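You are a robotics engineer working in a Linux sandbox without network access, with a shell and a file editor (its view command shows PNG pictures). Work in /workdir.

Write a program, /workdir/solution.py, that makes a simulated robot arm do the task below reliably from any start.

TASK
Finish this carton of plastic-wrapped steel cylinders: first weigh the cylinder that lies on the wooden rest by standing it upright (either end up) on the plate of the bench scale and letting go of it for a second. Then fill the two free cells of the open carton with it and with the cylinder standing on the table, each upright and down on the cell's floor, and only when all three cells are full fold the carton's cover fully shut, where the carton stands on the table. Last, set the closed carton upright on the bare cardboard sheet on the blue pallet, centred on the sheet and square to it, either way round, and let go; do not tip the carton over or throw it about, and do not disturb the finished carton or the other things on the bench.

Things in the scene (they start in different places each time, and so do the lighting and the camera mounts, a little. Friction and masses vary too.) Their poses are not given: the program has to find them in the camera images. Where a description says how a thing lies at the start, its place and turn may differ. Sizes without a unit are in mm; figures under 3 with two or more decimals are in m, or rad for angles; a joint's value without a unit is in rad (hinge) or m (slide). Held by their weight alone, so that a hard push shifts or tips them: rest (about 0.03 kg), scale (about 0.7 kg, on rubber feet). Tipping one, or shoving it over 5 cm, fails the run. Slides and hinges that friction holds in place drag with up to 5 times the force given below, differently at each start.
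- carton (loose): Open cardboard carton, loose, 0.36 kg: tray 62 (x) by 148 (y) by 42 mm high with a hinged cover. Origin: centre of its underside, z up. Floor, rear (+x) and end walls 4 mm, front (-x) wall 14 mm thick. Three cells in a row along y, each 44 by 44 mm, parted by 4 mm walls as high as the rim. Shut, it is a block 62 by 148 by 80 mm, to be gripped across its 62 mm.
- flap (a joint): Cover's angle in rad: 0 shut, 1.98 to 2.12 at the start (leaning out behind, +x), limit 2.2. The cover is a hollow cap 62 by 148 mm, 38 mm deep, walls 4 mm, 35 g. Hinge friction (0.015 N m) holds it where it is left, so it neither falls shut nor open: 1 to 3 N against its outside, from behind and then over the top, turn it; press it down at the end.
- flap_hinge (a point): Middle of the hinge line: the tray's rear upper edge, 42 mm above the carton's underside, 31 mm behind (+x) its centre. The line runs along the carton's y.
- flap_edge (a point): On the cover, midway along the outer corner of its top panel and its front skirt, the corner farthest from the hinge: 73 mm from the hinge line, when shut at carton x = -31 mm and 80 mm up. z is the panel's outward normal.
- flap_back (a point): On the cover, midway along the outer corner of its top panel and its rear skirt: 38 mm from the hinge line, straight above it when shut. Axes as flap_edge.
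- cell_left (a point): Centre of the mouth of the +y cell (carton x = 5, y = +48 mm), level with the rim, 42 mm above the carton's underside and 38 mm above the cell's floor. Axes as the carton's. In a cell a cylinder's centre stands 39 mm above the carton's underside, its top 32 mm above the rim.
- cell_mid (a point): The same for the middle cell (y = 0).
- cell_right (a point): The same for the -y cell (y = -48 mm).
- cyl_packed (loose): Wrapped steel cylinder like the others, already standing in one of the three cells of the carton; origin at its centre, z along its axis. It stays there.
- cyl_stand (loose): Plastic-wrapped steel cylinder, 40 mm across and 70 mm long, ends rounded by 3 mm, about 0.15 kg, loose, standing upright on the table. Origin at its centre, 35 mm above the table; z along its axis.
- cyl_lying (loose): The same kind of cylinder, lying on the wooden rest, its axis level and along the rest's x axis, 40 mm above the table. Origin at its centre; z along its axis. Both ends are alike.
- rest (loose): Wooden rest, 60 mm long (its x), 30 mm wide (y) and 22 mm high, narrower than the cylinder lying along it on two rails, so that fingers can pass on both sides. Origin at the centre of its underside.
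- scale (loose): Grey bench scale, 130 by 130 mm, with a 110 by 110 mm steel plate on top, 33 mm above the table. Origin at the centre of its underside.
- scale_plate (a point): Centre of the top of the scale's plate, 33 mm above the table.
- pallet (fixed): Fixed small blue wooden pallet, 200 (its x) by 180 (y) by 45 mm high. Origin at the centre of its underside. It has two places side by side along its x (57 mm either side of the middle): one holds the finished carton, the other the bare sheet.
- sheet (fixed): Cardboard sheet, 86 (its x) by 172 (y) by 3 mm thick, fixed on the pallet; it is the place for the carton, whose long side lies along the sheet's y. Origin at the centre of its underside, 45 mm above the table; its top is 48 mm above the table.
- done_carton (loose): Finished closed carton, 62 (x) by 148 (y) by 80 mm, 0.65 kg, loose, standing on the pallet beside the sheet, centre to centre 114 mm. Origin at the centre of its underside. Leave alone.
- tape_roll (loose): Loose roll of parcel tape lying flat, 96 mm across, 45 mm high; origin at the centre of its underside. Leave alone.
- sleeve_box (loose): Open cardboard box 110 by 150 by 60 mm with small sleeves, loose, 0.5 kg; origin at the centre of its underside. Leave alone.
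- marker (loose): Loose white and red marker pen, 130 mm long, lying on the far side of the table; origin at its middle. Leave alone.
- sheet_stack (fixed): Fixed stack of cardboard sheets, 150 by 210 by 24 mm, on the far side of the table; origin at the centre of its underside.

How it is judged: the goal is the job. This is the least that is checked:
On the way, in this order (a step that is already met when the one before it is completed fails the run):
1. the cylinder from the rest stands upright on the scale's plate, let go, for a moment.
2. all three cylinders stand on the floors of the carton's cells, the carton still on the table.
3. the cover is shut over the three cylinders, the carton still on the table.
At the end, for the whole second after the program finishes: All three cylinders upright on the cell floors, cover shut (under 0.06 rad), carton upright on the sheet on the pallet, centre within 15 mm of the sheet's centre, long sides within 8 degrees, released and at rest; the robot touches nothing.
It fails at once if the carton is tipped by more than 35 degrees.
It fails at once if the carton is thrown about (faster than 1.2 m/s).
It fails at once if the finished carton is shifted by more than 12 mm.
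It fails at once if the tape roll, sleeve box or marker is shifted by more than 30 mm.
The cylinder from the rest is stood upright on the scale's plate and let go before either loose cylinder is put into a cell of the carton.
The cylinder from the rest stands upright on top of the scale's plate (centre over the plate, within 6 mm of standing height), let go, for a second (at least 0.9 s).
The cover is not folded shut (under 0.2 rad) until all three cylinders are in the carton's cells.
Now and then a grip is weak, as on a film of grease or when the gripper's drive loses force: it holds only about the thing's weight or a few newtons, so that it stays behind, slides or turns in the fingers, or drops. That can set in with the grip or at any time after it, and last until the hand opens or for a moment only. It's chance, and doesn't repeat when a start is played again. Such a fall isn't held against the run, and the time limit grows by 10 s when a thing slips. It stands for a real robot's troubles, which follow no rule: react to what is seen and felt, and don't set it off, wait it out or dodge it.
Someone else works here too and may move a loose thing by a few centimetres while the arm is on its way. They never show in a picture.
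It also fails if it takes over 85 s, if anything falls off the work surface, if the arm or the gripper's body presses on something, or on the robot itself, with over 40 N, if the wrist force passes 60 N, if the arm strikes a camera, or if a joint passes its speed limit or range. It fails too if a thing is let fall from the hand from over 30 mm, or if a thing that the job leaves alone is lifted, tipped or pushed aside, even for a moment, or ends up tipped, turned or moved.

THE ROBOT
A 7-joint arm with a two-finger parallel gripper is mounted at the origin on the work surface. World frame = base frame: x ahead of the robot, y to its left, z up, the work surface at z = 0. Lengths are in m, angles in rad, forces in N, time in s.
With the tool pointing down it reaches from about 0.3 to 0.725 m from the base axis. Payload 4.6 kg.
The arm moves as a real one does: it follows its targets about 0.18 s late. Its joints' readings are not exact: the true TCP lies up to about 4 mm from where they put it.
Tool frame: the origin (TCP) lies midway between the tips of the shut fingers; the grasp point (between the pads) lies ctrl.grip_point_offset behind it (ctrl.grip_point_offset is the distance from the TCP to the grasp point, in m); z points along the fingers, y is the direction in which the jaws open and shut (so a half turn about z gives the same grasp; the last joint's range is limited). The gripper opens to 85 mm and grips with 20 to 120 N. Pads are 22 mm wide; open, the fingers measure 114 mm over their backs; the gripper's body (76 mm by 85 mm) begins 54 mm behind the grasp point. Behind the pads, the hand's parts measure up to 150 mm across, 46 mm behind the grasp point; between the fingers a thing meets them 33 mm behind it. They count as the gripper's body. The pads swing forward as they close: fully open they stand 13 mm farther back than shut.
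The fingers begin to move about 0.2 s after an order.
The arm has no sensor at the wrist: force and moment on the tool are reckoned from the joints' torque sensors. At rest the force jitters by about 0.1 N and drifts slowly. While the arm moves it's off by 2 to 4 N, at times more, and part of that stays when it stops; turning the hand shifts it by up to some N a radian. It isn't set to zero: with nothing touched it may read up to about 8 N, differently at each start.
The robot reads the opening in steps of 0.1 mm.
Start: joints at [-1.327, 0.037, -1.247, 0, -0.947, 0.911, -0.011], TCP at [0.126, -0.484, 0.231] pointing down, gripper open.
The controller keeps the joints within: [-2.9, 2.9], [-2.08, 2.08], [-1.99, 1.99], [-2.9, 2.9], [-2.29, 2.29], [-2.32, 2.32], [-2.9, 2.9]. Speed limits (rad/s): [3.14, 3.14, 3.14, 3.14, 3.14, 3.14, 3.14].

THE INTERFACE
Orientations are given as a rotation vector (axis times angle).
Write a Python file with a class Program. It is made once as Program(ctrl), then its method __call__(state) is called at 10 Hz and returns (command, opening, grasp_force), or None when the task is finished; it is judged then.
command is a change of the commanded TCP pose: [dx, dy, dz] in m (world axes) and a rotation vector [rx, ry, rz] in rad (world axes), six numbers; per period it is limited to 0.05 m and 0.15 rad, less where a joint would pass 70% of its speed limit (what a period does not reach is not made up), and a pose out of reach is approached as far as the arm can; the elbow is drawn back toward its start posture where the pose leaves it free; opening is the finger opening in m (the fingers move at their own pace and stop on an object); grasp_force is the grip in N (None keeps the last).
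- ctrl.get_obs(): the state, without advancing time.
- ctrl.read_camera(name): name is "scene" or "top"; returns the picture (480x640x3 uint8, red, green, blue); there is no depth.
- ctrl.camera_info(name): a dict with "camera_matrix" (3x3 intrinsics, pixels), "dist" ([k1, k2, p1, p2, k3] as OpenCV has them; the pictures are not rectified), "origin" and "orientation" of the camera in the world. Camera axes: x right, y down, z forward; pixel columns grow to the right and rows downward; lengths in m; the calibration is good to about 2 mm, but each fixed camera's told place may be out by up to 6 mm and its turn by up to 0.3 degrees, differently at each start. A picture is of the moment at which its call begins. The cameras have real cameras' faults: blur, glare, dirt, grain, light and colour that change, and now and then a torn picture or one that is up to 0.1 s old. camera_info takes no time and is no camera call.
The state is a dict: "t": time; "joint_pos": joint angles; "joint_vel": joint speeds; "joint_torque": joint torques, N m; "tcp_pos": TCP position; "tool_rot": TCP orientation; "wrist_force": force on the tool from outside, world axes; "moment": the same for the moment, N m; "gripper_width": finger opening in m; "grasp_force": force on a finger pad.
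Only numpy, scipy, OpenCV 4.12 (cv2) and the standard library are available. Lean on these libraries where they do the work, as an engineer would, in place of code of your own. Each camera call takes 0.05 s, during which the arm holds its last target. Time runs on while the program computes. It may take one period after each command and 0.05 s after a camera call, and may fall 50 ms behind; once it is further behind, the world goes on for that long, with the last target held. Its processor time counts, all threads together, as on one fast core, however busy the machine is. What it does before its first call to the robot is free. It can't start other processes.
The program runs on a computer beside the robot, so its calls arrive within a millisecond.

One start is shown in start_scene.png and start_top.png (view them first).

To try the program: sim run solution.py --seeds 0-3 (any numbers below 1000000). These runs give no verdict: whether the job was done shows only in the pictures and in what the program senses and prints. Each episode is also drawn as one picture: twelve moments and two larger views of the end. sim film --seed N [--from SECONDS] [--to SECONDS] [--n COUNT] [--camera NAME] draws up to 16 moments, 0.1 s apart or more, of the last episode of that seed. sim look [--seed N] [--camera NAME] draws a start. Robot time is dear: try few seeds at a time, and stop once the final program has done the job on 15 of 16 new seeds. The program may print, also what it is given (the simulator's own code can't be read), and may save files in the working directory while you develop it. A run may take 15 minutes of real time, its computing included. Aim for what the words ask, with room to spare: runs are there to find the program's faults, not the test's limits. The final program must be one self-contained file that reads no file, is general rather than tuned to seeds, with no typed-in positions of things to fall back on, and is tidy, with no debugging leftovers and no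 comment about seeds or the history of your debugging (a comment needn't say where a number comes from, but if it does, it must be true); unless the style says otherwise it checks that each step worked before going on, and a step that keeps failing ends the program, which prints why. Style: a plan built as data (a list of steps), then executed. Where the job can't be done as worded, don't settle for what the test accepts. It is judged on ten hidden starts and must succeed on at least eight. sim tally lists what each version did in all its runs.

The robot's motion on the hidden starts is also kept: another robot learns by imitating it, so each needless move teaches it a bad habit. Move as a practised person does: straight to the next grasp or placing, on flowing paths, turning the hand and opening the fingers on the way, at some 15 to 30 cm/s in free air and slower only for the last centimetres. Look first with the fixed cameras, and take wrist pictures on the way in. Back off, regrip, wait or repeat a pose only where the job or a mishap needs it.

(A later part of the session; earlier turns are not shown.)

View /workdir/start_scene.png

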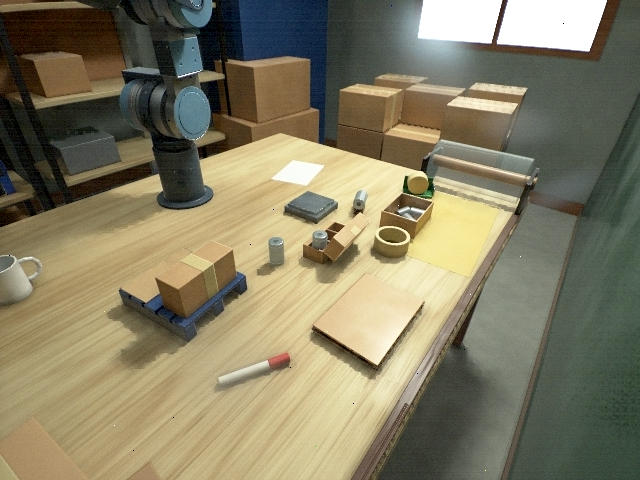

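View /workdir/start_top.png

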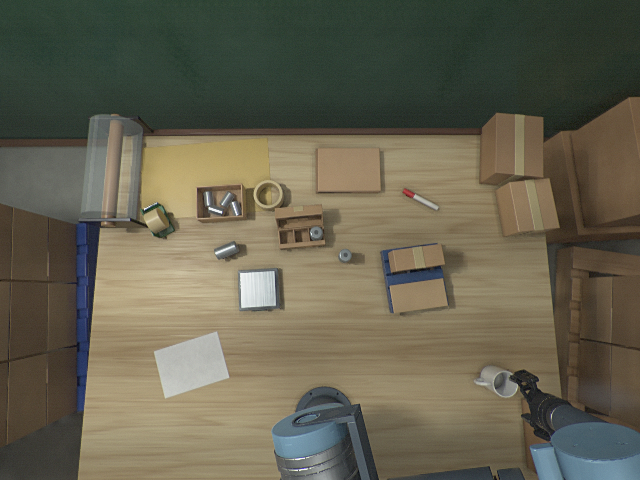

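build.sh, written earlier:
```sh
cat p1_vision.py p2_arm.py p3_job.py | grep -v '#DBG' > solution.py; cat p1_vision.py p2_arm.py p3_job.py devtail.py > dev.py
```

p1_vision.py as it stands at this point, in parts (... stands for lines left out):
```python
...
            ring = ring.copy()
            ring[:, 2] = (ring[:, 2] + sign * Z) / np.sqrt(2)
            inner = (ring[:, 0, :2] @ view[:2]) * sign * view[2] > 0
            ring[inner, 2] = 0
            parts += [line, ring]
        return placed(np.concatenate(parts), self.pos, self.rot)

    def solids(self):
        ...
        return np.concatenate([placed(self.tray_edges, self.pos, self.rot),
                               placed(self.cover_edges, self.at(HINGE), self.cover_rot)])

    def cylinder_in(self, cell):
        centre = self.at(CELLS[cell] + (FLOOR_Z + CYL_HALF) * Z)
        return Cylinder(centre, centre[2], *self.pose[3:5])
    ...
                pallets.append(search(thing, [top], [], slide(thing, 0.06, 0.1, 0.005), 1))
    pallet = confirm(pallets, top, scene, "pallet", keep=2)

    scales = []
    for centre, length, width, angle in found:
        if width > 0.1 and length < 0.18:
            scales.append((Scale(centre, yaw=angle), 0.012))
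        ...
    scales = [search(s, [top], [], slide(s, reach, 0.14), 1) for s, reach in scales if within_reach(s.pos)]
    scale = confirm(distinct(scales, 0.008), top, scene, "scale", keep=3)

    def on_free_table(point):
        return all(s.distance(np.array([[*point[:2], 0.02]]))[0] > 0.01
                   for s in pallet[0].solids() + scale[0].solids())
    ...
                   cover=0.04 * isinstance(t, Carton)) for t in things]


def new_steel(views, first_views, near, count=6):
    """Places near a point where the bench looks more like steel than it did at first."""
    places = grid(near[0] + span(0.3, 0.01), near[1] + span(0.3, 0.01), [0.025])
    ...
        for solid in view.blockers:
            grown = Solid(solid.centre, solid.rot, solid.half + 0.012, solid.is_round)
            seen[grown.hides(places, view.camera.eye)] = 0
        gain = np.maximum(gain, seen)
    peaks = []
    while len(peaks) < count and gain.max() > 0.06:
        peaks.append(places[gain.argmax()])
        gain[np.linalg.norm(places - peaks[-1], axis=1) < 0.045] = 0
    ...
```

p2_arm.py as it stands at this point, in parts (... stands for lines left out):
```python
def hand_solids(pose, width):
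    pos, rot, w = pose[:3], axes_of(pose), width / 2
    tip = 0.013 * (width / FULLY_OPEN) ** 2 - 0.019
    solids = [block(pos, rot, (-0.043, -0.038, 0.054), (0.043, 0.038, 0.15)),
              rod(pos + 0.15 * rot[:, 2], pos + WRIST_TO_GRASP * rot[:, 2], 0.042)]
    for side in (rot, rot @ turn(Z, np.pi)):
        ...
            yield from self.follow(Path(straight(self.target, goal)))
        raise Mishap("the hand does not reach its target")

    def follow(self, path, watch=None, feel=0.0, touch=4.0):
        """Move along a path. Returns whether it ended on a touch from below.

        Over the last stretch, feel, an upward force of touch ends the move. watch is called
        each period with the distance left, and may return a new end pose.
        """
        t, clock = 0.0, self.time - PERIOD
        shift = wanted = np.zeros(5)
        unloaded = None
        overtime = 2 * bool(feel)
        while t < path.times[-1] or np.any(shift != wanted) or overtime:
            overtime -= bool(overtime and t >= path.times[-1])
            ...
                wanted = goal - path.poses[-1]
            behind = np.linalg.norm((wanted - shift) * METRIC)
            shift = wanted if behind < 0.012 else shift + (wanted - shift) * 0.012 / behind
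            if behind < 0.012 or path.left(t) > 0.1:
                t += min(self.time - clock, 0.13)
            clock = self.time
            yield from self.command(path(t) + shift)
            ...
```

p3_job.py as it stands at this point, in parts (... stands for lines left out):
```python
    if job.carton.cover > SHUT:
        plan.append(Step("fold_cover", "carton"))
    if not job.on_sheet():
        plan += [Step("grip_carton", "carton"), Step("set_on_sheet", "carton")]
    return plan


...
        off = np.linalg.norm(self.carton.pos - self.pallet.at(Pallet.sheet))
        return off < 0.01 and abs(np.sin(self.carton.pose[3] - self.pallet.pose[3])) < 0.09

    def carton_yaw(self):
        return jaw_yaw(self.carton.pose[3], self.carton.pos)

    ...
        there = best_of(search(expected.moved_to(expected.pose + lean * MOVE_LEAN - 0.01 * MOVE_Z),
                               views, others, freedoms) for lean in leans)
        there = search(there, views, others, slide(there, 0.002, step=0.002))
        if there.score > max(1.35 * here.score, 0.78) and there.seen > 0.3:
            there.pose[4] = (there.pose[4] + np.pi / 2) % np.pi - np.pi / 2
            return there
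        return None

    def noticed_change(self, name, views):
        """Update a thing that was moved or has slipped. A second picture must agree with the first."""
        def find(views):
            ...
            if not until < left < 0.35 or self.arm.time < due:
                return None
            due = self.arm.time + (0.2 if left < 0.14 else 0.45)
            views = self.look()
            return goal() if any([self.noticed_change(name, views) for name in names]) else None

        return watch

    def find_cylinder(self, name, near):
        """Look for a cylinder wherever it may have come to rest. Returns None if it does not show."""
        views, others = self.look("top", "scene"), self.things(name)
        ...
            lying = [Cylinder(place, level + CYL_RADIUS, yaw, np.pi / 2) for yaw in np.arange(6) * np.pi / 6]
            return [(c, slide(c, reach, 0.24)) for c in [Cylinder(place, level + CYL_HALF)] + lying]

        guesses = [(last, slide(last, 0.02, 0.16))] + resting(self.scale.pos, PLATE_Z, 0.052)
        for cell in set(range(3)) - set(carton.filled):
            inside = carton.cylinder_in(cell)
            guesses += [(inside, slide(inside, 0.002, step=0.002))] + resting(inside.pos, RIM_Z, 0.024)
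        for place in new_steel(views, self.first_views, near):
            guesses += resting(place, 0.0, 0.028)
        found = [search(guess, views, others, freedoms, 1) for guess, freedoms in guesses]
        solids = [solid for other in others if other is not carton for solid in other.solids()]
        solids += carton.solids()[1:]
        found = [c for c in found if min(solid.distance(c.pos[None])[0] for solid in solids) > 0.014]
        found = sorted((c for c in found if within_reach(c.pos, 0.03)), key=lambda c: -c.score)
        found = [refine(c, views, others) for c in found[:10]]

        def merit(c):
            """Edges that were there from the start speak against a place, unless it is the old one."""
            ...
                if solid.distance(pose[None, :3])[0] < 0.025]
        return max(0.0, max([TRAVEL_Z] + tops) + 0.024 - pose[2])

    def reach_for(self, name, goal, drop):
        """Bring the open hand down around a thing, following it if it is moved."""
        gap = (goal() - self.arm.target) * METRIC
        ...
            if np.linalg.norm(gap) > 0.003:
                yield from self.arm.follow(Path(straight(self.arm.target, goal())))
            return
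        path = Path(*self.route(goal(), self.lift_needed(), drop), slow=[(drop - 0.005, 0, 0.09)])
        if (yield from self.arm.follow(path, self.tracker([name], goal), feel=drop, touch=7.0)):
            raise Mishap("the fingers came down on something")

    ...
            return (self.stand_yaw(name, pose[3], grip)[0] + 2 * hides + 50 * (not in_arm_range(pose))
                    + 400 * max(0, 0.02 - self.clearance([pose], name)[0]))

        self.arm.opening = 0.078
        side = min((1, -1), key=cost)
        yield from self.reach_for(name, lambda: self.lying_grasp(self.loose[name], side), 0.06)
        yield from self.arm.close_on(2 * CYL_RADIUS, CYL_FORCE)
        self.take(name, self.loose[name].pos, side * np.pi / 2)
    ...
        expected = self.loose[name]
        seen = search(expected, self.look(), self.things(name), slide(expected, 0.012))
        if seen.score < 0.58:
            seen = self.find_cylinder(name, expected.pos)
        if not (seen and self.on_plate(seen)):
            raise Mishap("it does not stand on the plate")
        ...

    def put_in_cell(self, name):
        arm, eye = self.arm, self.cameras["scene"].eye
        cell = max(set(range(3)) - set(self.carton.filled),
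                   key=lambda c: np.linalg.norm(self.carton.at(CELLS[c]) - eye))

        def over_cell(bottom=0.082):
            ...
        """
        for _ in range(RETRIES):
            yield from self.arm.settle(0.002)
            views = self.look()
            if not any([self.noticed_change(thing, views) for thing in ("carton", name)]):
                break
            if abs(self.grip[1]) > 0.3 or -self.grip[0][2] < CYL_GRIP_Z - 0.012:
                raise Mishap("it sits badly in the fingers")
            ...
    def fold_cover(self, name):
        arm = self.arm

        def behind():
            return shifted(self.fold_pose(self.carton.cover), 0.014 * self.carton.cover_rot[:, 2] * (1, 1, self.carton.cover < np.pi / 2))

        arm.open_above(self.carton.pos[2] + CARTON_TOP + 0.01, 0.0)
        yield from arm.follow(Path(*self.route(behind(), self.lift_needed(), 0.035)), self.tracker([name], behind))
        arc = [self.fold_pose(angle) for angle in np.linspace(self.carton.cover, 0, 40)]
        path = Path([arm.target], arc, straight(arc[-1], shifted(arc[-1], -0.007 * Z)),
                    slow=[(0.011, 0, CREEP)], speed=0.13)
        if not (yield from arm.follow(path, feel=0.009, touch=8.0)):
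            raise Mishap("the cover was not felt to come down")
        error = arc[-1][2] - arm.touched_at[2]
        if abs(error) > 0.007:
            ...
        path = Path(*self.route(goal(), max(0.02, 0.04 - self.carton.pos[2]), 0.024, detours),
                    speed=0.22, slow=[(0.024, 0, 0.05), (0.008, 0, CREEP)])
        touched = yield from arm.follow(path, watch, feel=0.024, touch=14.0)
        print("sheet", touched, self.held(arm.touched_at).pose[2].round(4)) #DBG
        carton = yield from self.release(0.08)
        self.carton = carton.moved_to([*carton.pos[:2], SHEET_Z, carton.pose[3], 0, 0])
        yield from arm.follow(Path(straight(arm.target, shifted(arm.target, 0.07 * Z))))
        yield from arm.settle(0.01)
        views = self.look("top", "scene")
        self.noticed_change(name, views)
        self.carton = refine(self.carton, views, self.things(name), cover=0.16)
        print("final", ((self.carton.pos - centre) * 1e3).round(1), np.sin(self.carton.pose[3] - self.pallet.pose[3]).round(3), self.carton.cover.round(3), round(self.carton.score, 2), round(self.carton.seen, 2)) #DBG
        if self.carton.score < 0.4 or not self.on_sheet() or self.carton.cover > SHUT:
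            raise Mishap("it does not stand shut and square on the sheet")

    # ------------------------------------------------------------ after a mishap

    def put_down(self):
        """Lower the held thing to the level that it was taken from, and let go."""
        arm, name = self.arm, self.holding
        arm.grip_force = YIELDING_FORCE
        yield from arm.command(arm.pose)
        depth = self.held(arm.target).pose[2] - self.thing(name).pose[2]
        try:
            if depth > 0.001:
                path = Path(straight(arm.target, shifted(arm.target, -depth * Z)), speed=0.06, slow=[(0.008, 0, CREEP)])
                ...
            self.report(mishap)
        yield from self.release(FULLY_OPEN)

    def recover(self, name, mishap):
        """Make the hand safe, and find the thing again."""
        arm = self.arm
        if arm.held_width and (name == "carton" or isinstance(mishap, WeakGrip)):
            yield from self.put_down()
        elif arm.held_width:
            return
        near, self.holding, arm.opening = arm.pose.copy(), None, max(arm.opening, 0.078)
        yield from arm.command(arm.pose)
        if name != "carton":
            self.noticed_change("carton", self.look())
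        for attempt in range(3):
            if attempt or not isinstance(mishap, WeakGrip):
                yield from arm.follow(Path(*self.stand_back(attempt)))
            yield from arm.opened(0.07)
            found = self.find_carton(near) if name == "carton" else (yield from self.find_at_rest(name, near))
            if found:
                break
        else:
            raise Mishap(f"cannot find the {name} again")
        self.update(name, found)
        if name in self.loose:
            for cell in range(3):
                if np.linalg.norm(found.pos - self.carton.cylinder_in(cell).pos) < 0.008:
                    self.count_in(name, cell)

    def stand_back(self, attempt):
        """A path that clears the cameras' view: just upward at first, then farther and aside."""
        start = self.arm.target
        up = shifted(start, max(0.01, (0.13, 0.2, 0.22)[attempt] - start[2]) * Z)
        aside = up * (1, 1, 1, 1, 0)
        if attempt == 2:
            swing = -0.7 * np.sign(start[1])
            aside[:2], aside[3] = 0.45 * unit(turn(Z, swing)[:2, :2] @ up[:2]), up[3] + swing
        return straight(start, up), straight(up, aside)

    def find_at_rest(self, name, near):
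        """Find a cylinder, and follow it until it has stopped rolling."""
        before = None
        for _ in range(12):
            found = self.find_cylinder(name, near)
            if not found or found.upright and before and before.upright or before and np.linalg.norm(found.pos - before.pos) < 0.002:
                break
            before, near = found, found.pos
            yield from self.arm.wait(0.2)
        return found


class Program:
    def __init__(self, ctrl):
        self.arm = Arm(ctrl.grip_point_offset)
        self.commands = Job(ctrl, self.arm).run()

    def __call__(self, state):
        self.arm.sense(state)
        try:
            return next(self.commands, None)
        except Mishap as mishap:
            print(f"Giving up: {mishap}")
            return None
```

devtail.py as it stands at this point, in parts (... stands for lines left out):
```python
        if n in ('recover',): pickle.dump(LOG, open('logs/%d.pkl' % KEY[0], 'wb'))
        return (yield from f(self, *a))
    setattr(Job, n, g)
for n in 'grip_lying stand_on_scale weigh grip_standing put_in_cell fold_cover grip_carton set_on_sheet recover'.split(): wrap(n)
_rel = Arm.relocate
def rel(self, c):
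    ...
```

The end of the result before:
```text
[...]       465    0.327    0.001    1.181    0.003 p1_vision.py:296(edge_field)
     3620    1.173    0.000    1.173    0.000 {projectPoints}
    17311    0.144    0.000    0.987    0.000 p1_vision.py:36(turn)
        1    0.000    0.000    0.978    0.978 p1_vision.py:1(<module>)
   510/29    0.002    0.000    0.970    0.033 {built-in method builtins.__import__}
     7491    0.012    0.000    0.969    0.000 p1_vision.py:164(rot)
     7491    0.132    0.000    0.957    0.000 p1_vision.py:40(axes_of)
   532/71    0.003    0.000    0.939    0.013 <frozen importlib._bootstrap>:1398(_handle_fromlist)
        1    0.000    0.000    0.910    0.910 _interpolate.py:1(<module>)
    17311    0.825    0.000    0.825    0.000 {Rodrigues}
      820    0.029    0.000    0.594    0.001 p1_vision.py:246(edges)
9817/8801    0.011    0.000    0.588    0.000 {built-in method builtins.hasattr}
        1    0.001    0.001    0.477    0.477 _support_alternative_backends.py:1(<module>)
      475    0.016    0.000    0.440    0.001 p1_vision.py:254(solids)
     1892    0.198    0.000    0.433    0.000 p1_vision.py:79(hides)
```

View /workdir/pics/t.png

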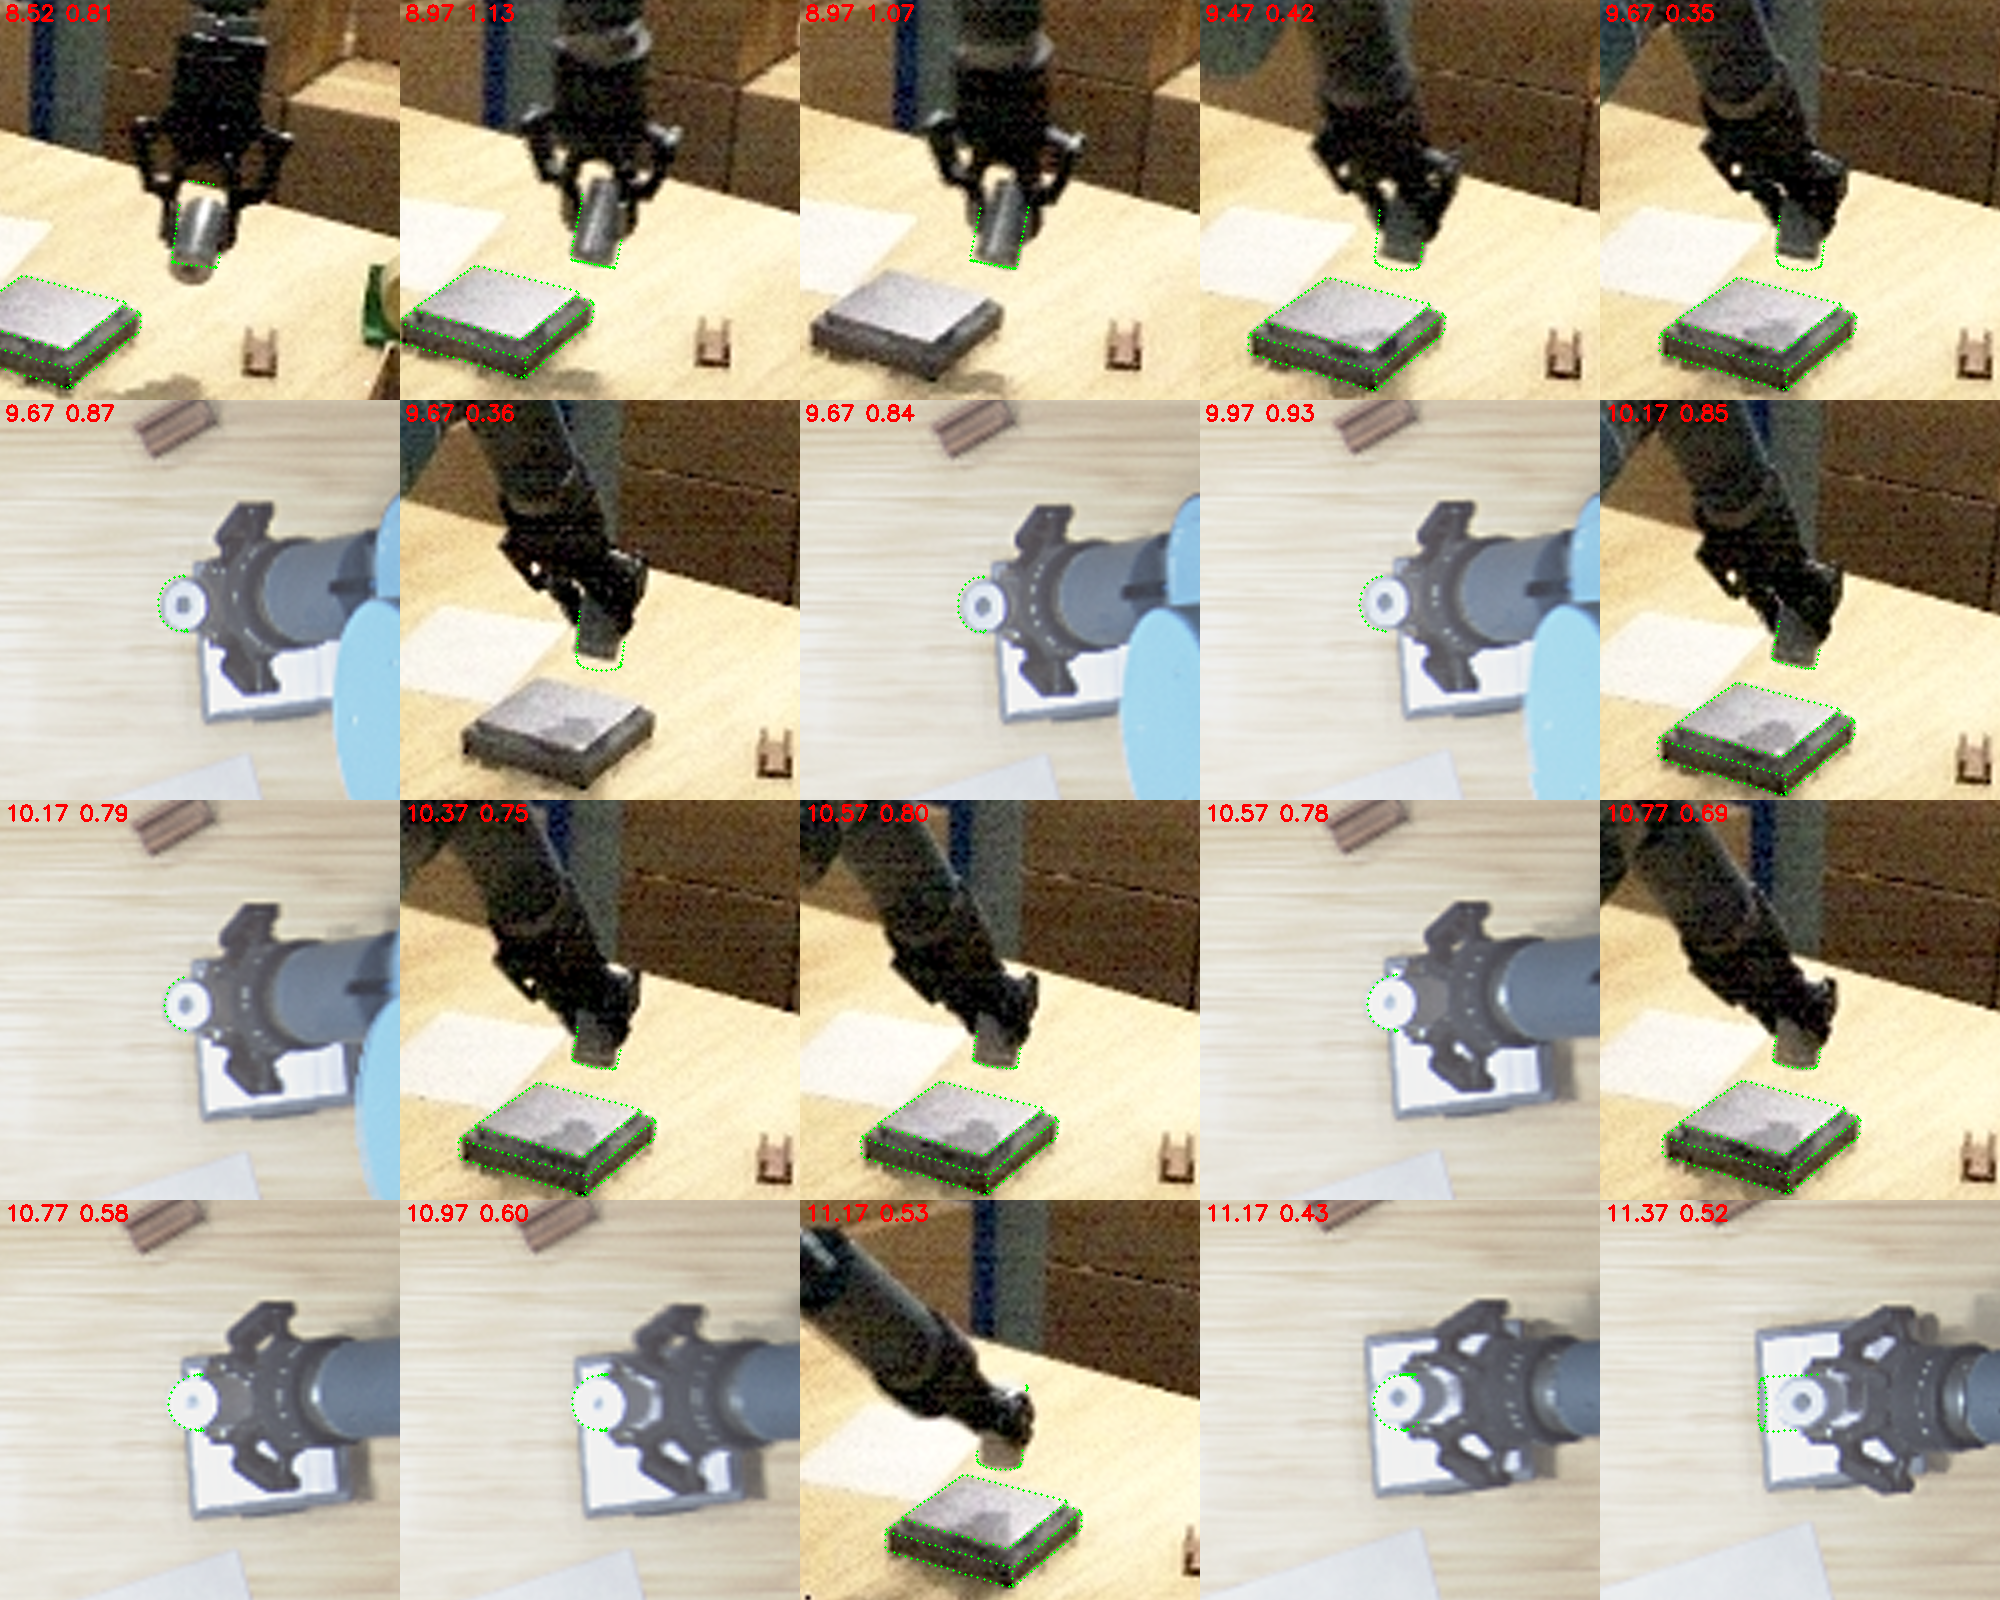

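```bash
cd /workdir; python3 - <<'E'
def sub(s,a,b):
    assert a in s, a
    return s.replace(a,b)
def between(s,a,b,new):
    i=s.index(a); j=s.index(b,i); return s[:i]+new+s[j:]
s=open('p1_vision.py').read()
s=sub(s,'''            ring[inner, 2] = 0
            parts += [line, ring]''','''            ring[inner, 2] = 0
            ring[inner & (abs(view[2]) < 0.25), 1] *= 0.1   # seen edge-on, it would count the outline twice
            parts += [line, ring]''')
s=between(s,"    scales = []\n","    def on_free_table",'''    squares = [Scale(centre, yaw=angle) for centre, length, width, angle in found if 0.1 < width and length < 0.18]
    scales = [search(s, [top], [], slide(s, 0.012, 0.14), 1) for s in distinct(squares, 0.008)]
    if not scales or best_of(scales).score < 0.8:   # its patch may have run together with a neighbour's
        for (centre, length, width, angle), end, yaw in product(found, (-1, 1), span(0.6, 0.3)):
            guess = Scale(centre + end * (length / 2 - 0.07) * turn(Z, angle)[:2, 0], yaw=yaw)
            if 0.1 < width and length < 0.4 and within_reach(guess.pos):
                scales.append(search(guess, [top], [], slide(guess, 0.05, 0.14), 1))
    scale = confirm(distinct([s for s in scales if within_reach(s.pos)], 0.008), top, scene, "scale", keep=2)

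''')
s=between(s,"def new_steel","    gain = np",'''def new_steel(views, first_views, known, count=8):
    """Places clear of the known solids where the bench looks more like steel than it did at first."""
    places = grid(np.arange(0.1, REACH[1], 0.01), span(REACH[1], 0.01), [0.025])
    places = places[np.min([solid.distance(places) for solid in known], axis=0) > 0.005]
''')
s=sub(s,"        gain = np.maximum(gain, seen)\n","        gain = np.maximum(gain, seen)\n    gain[[not within_reach(place) for place in places]] = 0\n")
open('p1_vision.py','w').write(s)

s=open('p2_arm.py').read()
s=sub(s,"(-0.043, -0.038, 0.054), (0.043, 0.038, 0.15)),","(-0.043, -0.025, 0.054), (0.043, 0.025, 0.075)),\n              block(pos, rot, (-0.043, -0.038, 0.075), (0.043, 0.038, 0.15)),")
s=sub(s,"watch=None, feel=0.0, touch=4.0):","watch=None, feel=0.0, touch=4.0, fingers_by=0.0):")
s=sub(s,"may return a new end pose.\n","may return a new end pose. The last stretch\n        fingers_by is not begun until the fingers are nearly at their opening.\n")
s=sub(s,'''            if behind < 0.012 or path.left(t) > 0.1:
''','''            hold = behind >= 0.012 and path.left(t) < 0.1
            if fingers_by and path.left(t) < fingers_by and self.time < deadline:
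                if self.next_opening:
                    self.opening, self.next_opening = self.next_opening[1], None
                hold |= abs(self.width - self.opening) > 0.03
            if not hold:
''')
s=sub(s,"        unloaded = None\n","        unloaded, deadline = None, self.time + path.times[-1] + 1.5\n")
open('p2_arm.py','w').write(s)

s=open('p3_job.py').read()
s=sub(s,'''"set_on_sheet", "carton")]
    return plan''','''"set_on_sheet", "carton")]
    return plan + [Step("withdraw", "carton")]''')
s=between(s,"        if there.score > max(1.35","    def noticed_change",'''        there.pose[4] = expected.pose[4] + (there.pose[4] - expected.pose[4] + np.pi / 2) % np.pi - np.pi / 2
        change = there.pose - expected.pose
        matters = change[2] < -0.006 or abs(change[4]) > 0.3
        print("slipratio %.2f %.2f" % (here.score, there.score), change[[2, 4]].round(3)) if there.score > 1.2 * here.score else 0 #DBG
        return there if matters and there.score > max(1.35 * here.score, 0.75) and there.seen > 0.3 else None

''')
s=sub(s,'''            views = self.look()
            return goal() if any([self.noticed_change(name, views) for name in names]) else None''','''            views = self.look()
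            changes = [self.noticed_change(name, views) for name in names
                       if name not in self.loose or name != self.holding or left < 0.12]
            return goal() if any(changes) else None''')
s=sub(s,"def find_cylinder(self, name, near):","def find_cylinder(self, name):")
s=sub(s,"self.find_cylinder(name, expected.pos)","self.find_cylinder(name)")
s=sub(s,"(last, slide(last, 0.02, 0.16))","(last, slide(last, 0.008, 0.16))")
s=between(s,"        for place in new_steel","        found = [c for c in found if min",'''        solids = [solid for other in others if other is not carton for solid in other.solids()]
        solids += carton.solids()[1:]
        for place in new_steel(views, self.first_views, solids):
            guesses += resting(place, 0.0, 0.028)
        found = [search(guess, views, others, freedoms, 1) for guess, freedoms in guesses]
''')
s=sub(s,"def reach_for(self, name, goal, drop):","def reach_for(self, name, goal, drop, speed=0.09):")
s=sub(s,"slow=[(drop - 0.005, 0, 0.09)])","slow=[(drop - 0.005, 0, 0.09), (0.025, 0, speed)])")
s=sub(s,"self.tracker([name], goal), feel=drop, touch=7.0)","self.tracker([name], goal), feel=drop, touch=7.0, fingers_by=drop + 0.02)")
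s=sub(s,'''        self.arm.opening = 0.078
        side = min((1, -1), key=cost)
        yield from self.reach_for(name, lambda: self.lying_grasp(self.loose[name], side), 0.06)''','''        on_rest = np.isclose(self.loose[name].pose[2], REST_AXIS_Z)
        self.arm.opening = 0.078 if on_rest else 0.062
        side = min((1, -1), key=cost)
        yield from self.reach_for(name, lambda: self.lying_grasp(self.loose[name], side), 0.06,
                                  0.09 if on_rest else 0.022)''')
s=between(s,"        def behind():","        arc = [",'''        def behind():
            outward = self.carton.rot @ turn(Y, min(self.carton.cover, np.pi / 2))[:, 2]
            return shifted(self.fold_pose(self.carton.cover), 0.014 * outward)

        if self.pallet.solids()[1].distance(behind()[None, :3])[0] < 0.035:
            raise Mishap("there is no room behind the cover")
        arm.open_above(self.carton.pos[2] + CARTON_TOP + 0.01, 0.0)
        path = Path(*self.route(behind(), self.lift_needed(), 0.035))
        yield from arm.follow(path, self.tracker([name], behind), fingers_by=0.04)
''')
s=between(s,'''        print("sheet"''',"    # ------------------------------------------------------------ after a mishap",'''        print("sheet", touched, self.held(arm.touched_at).pose[2].round(4)) #DBG
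        ajar = touched and self.held(arm.touched_at).pose[2] > SHEET_Z + 0.003
        carton = yield from self.release(0.08)
        self.carton = carton.moved_to([*carton.pos[:2], SHEET_Z, carton.pose[3], 0, 0.15 * ajar])
        if ajar:
            self.report("the carton came down early, so its cover is pressed once more")
            yield from self.fold_cover(name)

    def withdraw(self, name):
        arm = self.arm
        rise = max(0.005, SHEET_Z + CARTON_TOP + 0.038 - arm.target[2])
        yield from arm.follow(Path(straight(arm.target, shifted(arm.target, rise * Z))))
        yield from arm.settle(0.01)
        views = self.look("top", "scene")
        self.noticed_change(name, views)
        self.carton = refine(self.carton, views, self.things(name), cover=0.16)
        print("final", ((self.carton.pos - self.pallet.at(Pallet.sheet)) * 1e3).round(1), np.sin(self.carton.pose[3] - self.pallet.pose[3]).round(3), self.carton.cover.round(3), round(self.carton.score, 2), round(self.carton.seen, 2)) #DBG
        if self.carton.score < 0.35 or not self.on_sheet() or self.carton.cover > SHUT:
            raise Mishap("it does not stand shut and square on the sheet")

''')
s=between(s,"    def recover(","class Program",'''    def recover(self, name, mishap):
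        """Make the hand safe, and find the thing again."""
        arm = self.arm
        put_back = arm.held_width and (name == "carton" or isinstance(mishap, WeakGrip))
        if put_back:
            yield from self.put_down()
        elif arm.held_width:
            return
        near, last, self.holding = arm.pose.copy(), self.thing(name), None
        if not put_back:
            yield from arm.command(arm.pose)
            yield from self.rise(0.13)
        if name != "carton":
            self.noticed_change("carton", self.look())

        def find():
            return self.find_carton(near) if name == "carton" else self.find_cylinder(name)

        found = find()
        if not found or np.linalg.norm(found.pos - last.pos) > 0.012 and self.cell_of(found) is None:
            yield from self.stand_aside(found.pos if found else near[:3])
            for _ in range(12):   # until two looks agree: it may still be rolling
                before, found = found, find()
                if before and found and np.linalg.norm(found.pos - before.pos) < 0.003:
                    break
                yield from arm.wait(0.3)
        if not found:
            raise Mishap(f"cannot find the {name} again")
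        print("found", found.pose.round(3), round(found.score, 2), round(found.seen, 2)) #DBG
        self.update(name, found)
        if name in self.loose and self.cell_of(found) is not None:
            self.count_in(name, self.cell_of(found))

    def rise(self, height):
        """Lift the empty hand clear of everything, open it and turn it upright."""
        start = self.arm.target
        up = shifted(start, max(self.lift_needed(), height - start[2], 0.005) * Z)
        self.arm.open_above(up[2] - 0.04, FULLY_OPEN)
        yield from self.arm.follow(Path(straight(start, up), straight(up, up * (1, 1, 1, 1, 0))))
        yield from self.arm.settle(0.005)

    def stand_aside(self, place):
        """Swing the arm about its base, no farther than needed for the top camera to see a place."""
        yield from self.rise(0.18)
        arm, eye = self.arm, self.cameras["top"].eye
        around = place * (1, 1, 0) + grid((-0.09, 0, 0.09), (-0.09, 0, 0.09), [0.03])

        def cost(swing):
            solids = arm_solids(arm.state["joint_pos"] + swing * np.eye(7)[0])
            return np.any([solid.hides(around, eye) for solid in solids], axis=0).sum() + abs(swing)

        swing = min((s for s in span(1.2, 0.1) if abs(heading(arm.target) + s) < 1.15), key=cost, default=0.0)
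        arc = [np.r_[turn(Z, s) @ arm.target[:3], arm.target[3] + s, 0] for s in np.linspace(0, swing, 40)]
        yield from arm.follow(Path(arc))
        yield from arm.settle(0.01)


''')
s=sub(s,"    def carton_yaw(self):",'''    def cell_of(self, cylinder):
        """The free cell that a cylinder stands in, or None."""
        return next((cell for cell in self.carton.free_cells
                     if np.linalg.norm(cylinder.pos - self.carton.cylinder_in(cell).pos) < 0.008), None)

    def carton_yaw(self):''')
s=sub(s,"set(range(3)) - set(carton.filled)","carton.free_cells")
s=sub(s,'''max(set(range(3)) - set(self.carton.filled),
                   key''','''max(self.carton.free_cells, key''')
open('p3_job.py','w').write(s)
s=open('p1_vision.py').read()
s=sub(s,"    def cylinder_in(",'''    @property
    def free_cells(self):
        return [cell for cell in range(len(CELLS)) if cell not in self.filled]

    def cylinder_in(''')
open('p1_vision.py','w').write(s)
E
sed -i 's/set_on_sheet recover/set_on_sheet withdraw recover/' devtail.py
cat > inj.py <<'E'

def INJECT(self, st, r):
    a=self.arm; d=self.__dict__.setdefault('inj',{'n':0,'last':None,'t0':0,'cnt':Counter()})
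    n=getattr(a,'stepname','')
    if n!=d['last']: d['last']=n; d['t0']=st['t']; d['cnt'][n]+=1
    for (name,k,delay,ticks,w) in FAULTS:
        key=(name,k)
        if n==name and d['cnt'][n]==k and st['t']-d['t0']>=delay and key not in d: d[key]=ticks; d['n']=ticks; d['w']=w; print('INJECT',name,round(st['t'],1))
    if d['n']>0:
        d['n']-=1; return r[0],d['w'],r[2]
    return r
E
cat > mv.py <<'E'

_survey=survey
def survey(*v):
    T=_survey(*v)
    for t,d in zip(T[2:],([.025,-.02,0,.15,0,0],[-.02,.03,0,0,0,0],[.03,.02,0,-.2,0,0])): t.pose+=d
    return T
E
sh build.sh
(cat dev.py inj.py mv.py; echo "FAULTS=[('stand_on_scale',1,1.3,2,.05),('set_on_sheet',1,0.7,2,.07)]") > f1.py
(cat dev.py inj.py; echo "FAULTS=[('put_in_cell',1,0.9,2,.05),('put_in_cell',3,0.6,2,.05)]") > f2.py
sim run f1.py --seeds 12,13; sim run f2.py --seeds 14,15
```

```text
seed 12: ran (34.86 s, 3.96 s of it while the program computed)
  peaks (forces smoothed over 0.04 s; joint_speed as a share of its limit): {'wrist_N': 29.1, 'joint_speed': 0.36}
  printed:
    key 391787
    4.0 s: the cylinder from the rest has been moved
    INJECT stand_on_scale 8.2
    8.8 s: stand_on_scale (cylinder from the rest) failed: it slipped out of the fingers
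    11.1 s: the carton has been moved
    found [ 0.415  0.379  0.02  -0.039  1.571  0.   ] 1.32 1.0
    17.6 s: grip_lying (cylinder from the rest) failed: the fingers came down on something
    found [ 0.415  0.38   0.02  -0.026  1.571  0.   ] 1.23 1.0
    22.8 s: grip_lying (cylinder from the rest) failed: the fingers came down on something
    found [ 0.415  0.38   0.02  -0.034  1.571  0.   ] 1.22 1.0
    28.2 s: grip_lying (cylinder from the rest) failed: the fingers came down on something
    found [ 0.415  0.38   0.02  -0.034  1.571  0.   ] 1.23 1.0
    33.6 s: grip_lying (cylinder from the rest) failed: the fingers came down on something
    Giving up: grip_lying keeps failing
    1.0:grip_lying 6.8:stand_on_scale 8.8:recover 13.9:grip_lying 17.6:recover 19.5:grip_lying 22.8:recover 24.7:grip_lying 28.2:recover 30.1:grip_lying offset [0. 0. 0.]
seed 13: stopped at 48.22 s: the program stopped with an error, or used up its computing time (48.22 s, 12.42 s of it while the program computed)
  peaks (forces smoothed over 0.04 s; joint_speed as a share of its limit): {'wrist_N': 5.77, 'joint_speed': 0.34}; upsets: ['scale was moved 32 mm at 3.8 s']
  printed:
    Traceback (most recent call last):
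      File "/workdir/f1.py", line 874, in run
        yield from getattr(self, step.action)(step.thing)
      File "/workdir/f1.py", line 1462, in g
        return (yield from f(self, *a))
                ^^^^^^^^^^^^^^^^^^^^^^
      File "/workdir/f1.py", line 1151, in grip_lying
        yield from self.arm.close_on(2 * CYL_RADIUS, CYL_FORCE)
      File "/workdir/f1.py", line 795, in close_on
        raise Mishap(f"the fingers closed to {self.width * 1000:.0f} mm, not {width * 1000:.0f}")
    program.Mishap: the fingers closed to 0 mm, not 40
    
    During handling of the above exception, another exception occurred:
    
    Traceback (most recent call last):
      File "/workdir/f1.py", line 1473, in __call__
        try: r = super().__call__(st)
                 ~~~~~~~~~~~~~~~~^^^^
      File "/workdir/f1.py", line 1435, in __call__
        return next(self.commands, None)
      File "/workdir/f1.py", line 880, in run
        yield from self.recover(step.thing, mishap)
      File "/workdir/f1.py", line 1461, in g
        if n in ('recover',): pickle.dump(LOG, open('logs/%d.pkl' % KEY[0], 'wb'))
                              ~~~~~~~~~~~^^^^^^^^^^^^^^^^^^^^^^^^^^^^^^^^^^^^^^^^^
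    OSError: [Errno 27] File too large
    Traceback (most recent call last):
      File "/workdir/f1.py", line 1481, in __call__
        pickle.dump(LOG, open('logs/%d.pkl' % self.key, 'wb'))
        ~~~~~~~~~~~^^^^^^^^^^^^^^^^^^^^^^^^^^^^^^^^^^^^^^^^^^^
    OSError: [Errno 27] File too large
    key 408364
    3.8 s: the cylinder from the rest has been moved
    7.9 s: the scale has been moved
    INJECT stand_on_scale 8.1
    8.8 s: stand_on_scale (cylinder from the rest) failed: it slipped out of the fingers
    11.1 s: the carton has been moved
    found [0.32  0.201 0.02  0.103 1.571 0.   ] 0.48 1.0
    15.9 s: the cylinder from the rest has been moved
    17.1 s: the cylinder from the rest has been moved
    18.0 s: the cylinder from the rest has been moved
    19.5 s: the cylinder from the rest has been moved
    22.2 s: grip_lying (cylinder from the rest) failed: the fingers closed to 0 mm, not 40
    found [ 0.594  0.166  0.053 -0.086  1.571  0.   ] 0.46 1.0
    38.2 s: grip_lying (cylinder from the rest) failed: the fingers closed to 0 mm, not 40
    found [ 0.594  0.166  0.053 -0.121  1.571  0.   ] 0.64 0.72
    44.5 s: the cylinder from the rest has been moved
    48.2 s: grip_lying (cylinder from the rest) failed: the fingers closed to 0 mm, not 40
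    Traceback (most recent call last):
      File "/workdir/f1.py", line 874, in run
        yield from getattr(self, step.action)(step.thing)
      File "/workdir/f1.py", line 1462, in g
        return (yield from f(self, *a))
                ^^^^^^^^^^^^^^^^^^^^^^
      File "/workdir/f1.py", line 1151, in grip_lying
        yield from self.arm.close_on(2 * CYL_RADIUS, CYL_FORCE)
      File "/workdir/f1.py", line 795, in close_on
        raise Mishap(f"the fingers closed to {self.width * 1000:.0f} mm, not {width * 1000:.0f}")
    program.Mishap: the fingers closed to 0 mm, not 40
    
    During handling of the above exception, another exception occurred:
    
    Traceback (most recent call last):
      File "/workdir/f1.py", line 1473, in __call__
        try: r = super().__call__(st)
                 ~~~~~~~~~~~~~~~~^^^^
      File "/workdir/f1.py", line 1435, in __call__
        return next(self.commands, None)
      File "/workdir/f1.py", line 880, in run
        yield from self.recover(step.thing, mishap)
      File "/workdir/f1.py", line 1461, in g
        if n in ('recover',): pickle.dump(LOG, open('logs/%d.pkl' % KEY[0], 'wb'))
                              ~~~~~~~~~~~^^^^^^^^^^^^^^^^^^^^^^^^^^^^^^^^^^^^^^^^^
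    OSError: [Errno 27] File too large
    
    1.0:grip_lying 6.6:stand_on_scale 8.8:recover 14.9:grip_lying 22.2:recover 33.0:grip_lying 38.2:recover 43.5:grip_lying 48.2:recover offset [0. 0. 0.]
seed 12 drawn, picture: /workdir/pics/film_55_12.png
seed 13 drawn, picture: /workdir/pics/film_55_13.png
2 run
seed 14: ran (47.44 s, 3.44 s of it while the program computed)
  peaks (forces smoothed over 0.04 s; joint_speed as a share of its limit): {'wrist_N': 21.27, 'joint_speed': 0.36}
  printed:
    key 404462
    12.8 s: put_in_cell (cylinder from the rest) failed: the grip is weak
    found [0.628 0.339 0.068 0.    0.    0.   ] 0.79 1.0
    hover [0.3 0.2 4.3] 0.81
    bottom 6.8 [ 2.4 -3.1  2.8]
    INJECT put_in_cell 22.8
    23.5 s: put_in_cell (cylinder from the table) failed: it slipped out of the fingers
    found [ 0.449 -0.088  0.035  0.     0.     0.   ] 1.37 1.0
    hover [ 1.8  1.2 -1.9] 0.75
    bottom 6.7 [ 1.9 -1.3 -1.7]
    sheet True 0.0484
    final [ 0.8 -0.2  0. ] -0.008 0.01 0.63 0.81
    46.0 s: done
    0.8:grip_lying 6.4:stand_on_scale 10.5:weigh 11.9:rel[-3.5  5.3  0. ] 11.9:grip_standing 12.6:rel[-0.7 -0.3  0. ] 12.6:put_in_cell 12.8:recover 13.2:grip_standing 14.8:rel[0. 0. 0.] 14.8:put_in_cell 16.7:rel[-0.8  1.9  0. ] 18.9:grip_standing 22.2:rel[-0.7 -0.3  0. ] 22.2:put_in_cell 23.5:recover 27.3:grip_standing 30.9:rel[-0.4 -0.2  0. ] 30.9:put_in_cell 33.1:rel[2.5 0.1 0. ] 35.1:fold_cover 38.6:rel[0.  0.  0.3] 38.6:grip_carton 41.0:set_on_sheet 45.3:withdraw offset [-3.6  6.4  0.3]
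seed 15: stopped at 48.53 s: the program stopped with an error, or used up its computing time (48.53 s, 4.03 s of it while the program computed)
  peaks (forces smoothed over 0.04 s; joint_speed as a share of its limit): {'wrist_N': 19.36, 'joint_speed': 0.47}
  printed:
    Traceback (most recent call last):
      File "/workdir/f2.py", line 874, in run
        yield from getattr(self, step.action)(step.thing)
      File "/workdir/f2.py", line 1462, in g
        return (yield from f(self, *a))
                ^^^^^^^^^^^^^^^^^^^^^^
      File "/workdir/f2.py", line 1202, in put_in_cell
        yield from arm.follow(path, self.tracker(["carton"], over_cell, 0.05))
      File "/workdir/f2.py", line 771, in follow
        yield from self.command(path(t) + shift)
      File "/workdir/f2.py", line 726, in command
        raise Mishap("it slipped out of the fingers")
    program.Mishap: it slipped out of the fingers
    
    During handling of the above exception, another exception occurred:
    
    Traceback (most recent call last):
      File "/workdir/f2.py", line 1473, in __call__
        try: r = super().__call__(st)
                 ~~~~~~~~~~~~~~~~^^^^
      File "/workdir/f2.py", line 1435, in __call__
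        return next(self.commands, None)
      File "/workdir/f2.py", line 880, in run
        yield from self.recover(step.thing, mishap)
      File "/workdir/f2.py", line 1461, in g
        if n in ('recover',): pickle.dump(LOG, open('logs/%d.pkl' % KEY[0], 'wb'))
                              ~~~~~~~~~~~^^^^^^^^^^^^^^^^^^^^^^^^^^^^^^^^^^^^^^^^^
    OSError: [Errno 27] File too large
    Traceback (most recent call last):
      File "/workdir/f2.py", line 1481, in __call__
        pickle.dump(LOG, open('logs/%d.pkl' % self.key, 'wb'))
        ~~~~~~~~~~~^^^^^^^^^^^^^^^^^^^^^^^^^^^^^^^^^^^^^^^^^^^
    OSError: [Errno 27] File too large
    key 380726
    INJECT put_in_cell 14.5
    15.1 s: put_in_cell (cylinder from the rest) failed: it slipped out of the fingers
    found [0.589 0.215 0.053 1.716 1.571 0.   ] 0.82 1.0
    24.3 s: grip_lying (cylinder from the rest) failed: the fingers closed to 0 mm, not 40
    found [0.522 0.106 0.02  2.819 1.571 0.   ] 1.39 1.0
    hover [0.1 0.1 4.8] 1.03
    bottom 7.0 [ 0.9  0.2 -1.5]
    INJECT put_in_cell 47.9
    48.5 s: put_in_cell (cylinder from the table) failed: it slipped out of the fingers
    Traceback (most recent call last):
      File "/workdir/f2.py", line 874, in run
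        yield from getattr(self, step.action)(step.thing)
      File "/workdir/f2.py", line 1462, in g
        return (yield from f(self, *a))
                ^^^^^^^^^^^^^^^^^^^^^^
      File "/workdir/f2.py", line 1202, in put_in_cell
        yield from arm.follow(path, self.tracker(["carton"], over_cell, 0.05))
      File "/workdir/f2.py", line 771, in follow
        yield from self.command(path(t) + shift)
      File "/workdir/f2.py", line 726, in command
        raise Mishap("it slipped out of the fingers")
    program.Mishap: it slipped out of the fingers
    
    During handling of the above exception, another exception occurred:
    
    Traceback (most recent call last):
      File "/workdir/f2.py", line 1473, in __call__
        try: r = super().__call__(st)
                 ~~~~~~~~~~~~~~~~^^^^
      File "/workdir/f2.py", line 1435, in __call__
        return next(self.commands, None)
      File "/workdir/f2.py", line 880, in run
        yield from self.recover(step.thing, mishap)
      File "/workdir/f2.py", line 1461, in g
        if n in ('recover',): pickle.dump(LOG, open('logs/%d.pkl' % KEY[0], 'wb'))
                              ~~~~~~~~~~~^^^^^^^^^^^^^^^^^^^^^^^^^^^^^^^^^^^^^^^^^
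    OSError: [Errno 27] File too large
    
    0.9:grip_lying 6.7:stand_on_scale 11.4:weigh 12.8:rel[-1.7  2.1  0. ] 12.8:grip_standing 13.5:rel[ 1.2 -0.4  0. ] 13.5:put_in_cell 15.1:recover 18.9:grip_lying 24.3:recover 28.2:grip_lying 34.3:stand_on_scale 38.4:weigh 39.8:rel[ 1.4 -4.6  0. ] 39.8:grip_standing 40.5:rel[ 3.8 -1.3  0. ] 40.5:put_in_cell 42.3:rel[-1.2  1.6  0. ] 44.4:grip_standing 47.3:rel[-5.2  1.8  0. ] 47.3:put_in_cell 48.5:recover offset [-1.8 -0.7  0. ]
seed 14 drawn, picture: /workdir/pics/film_57_14.png
seed 15 drawn, picture: /workdir/pics/film_57_15.png
2 run
```

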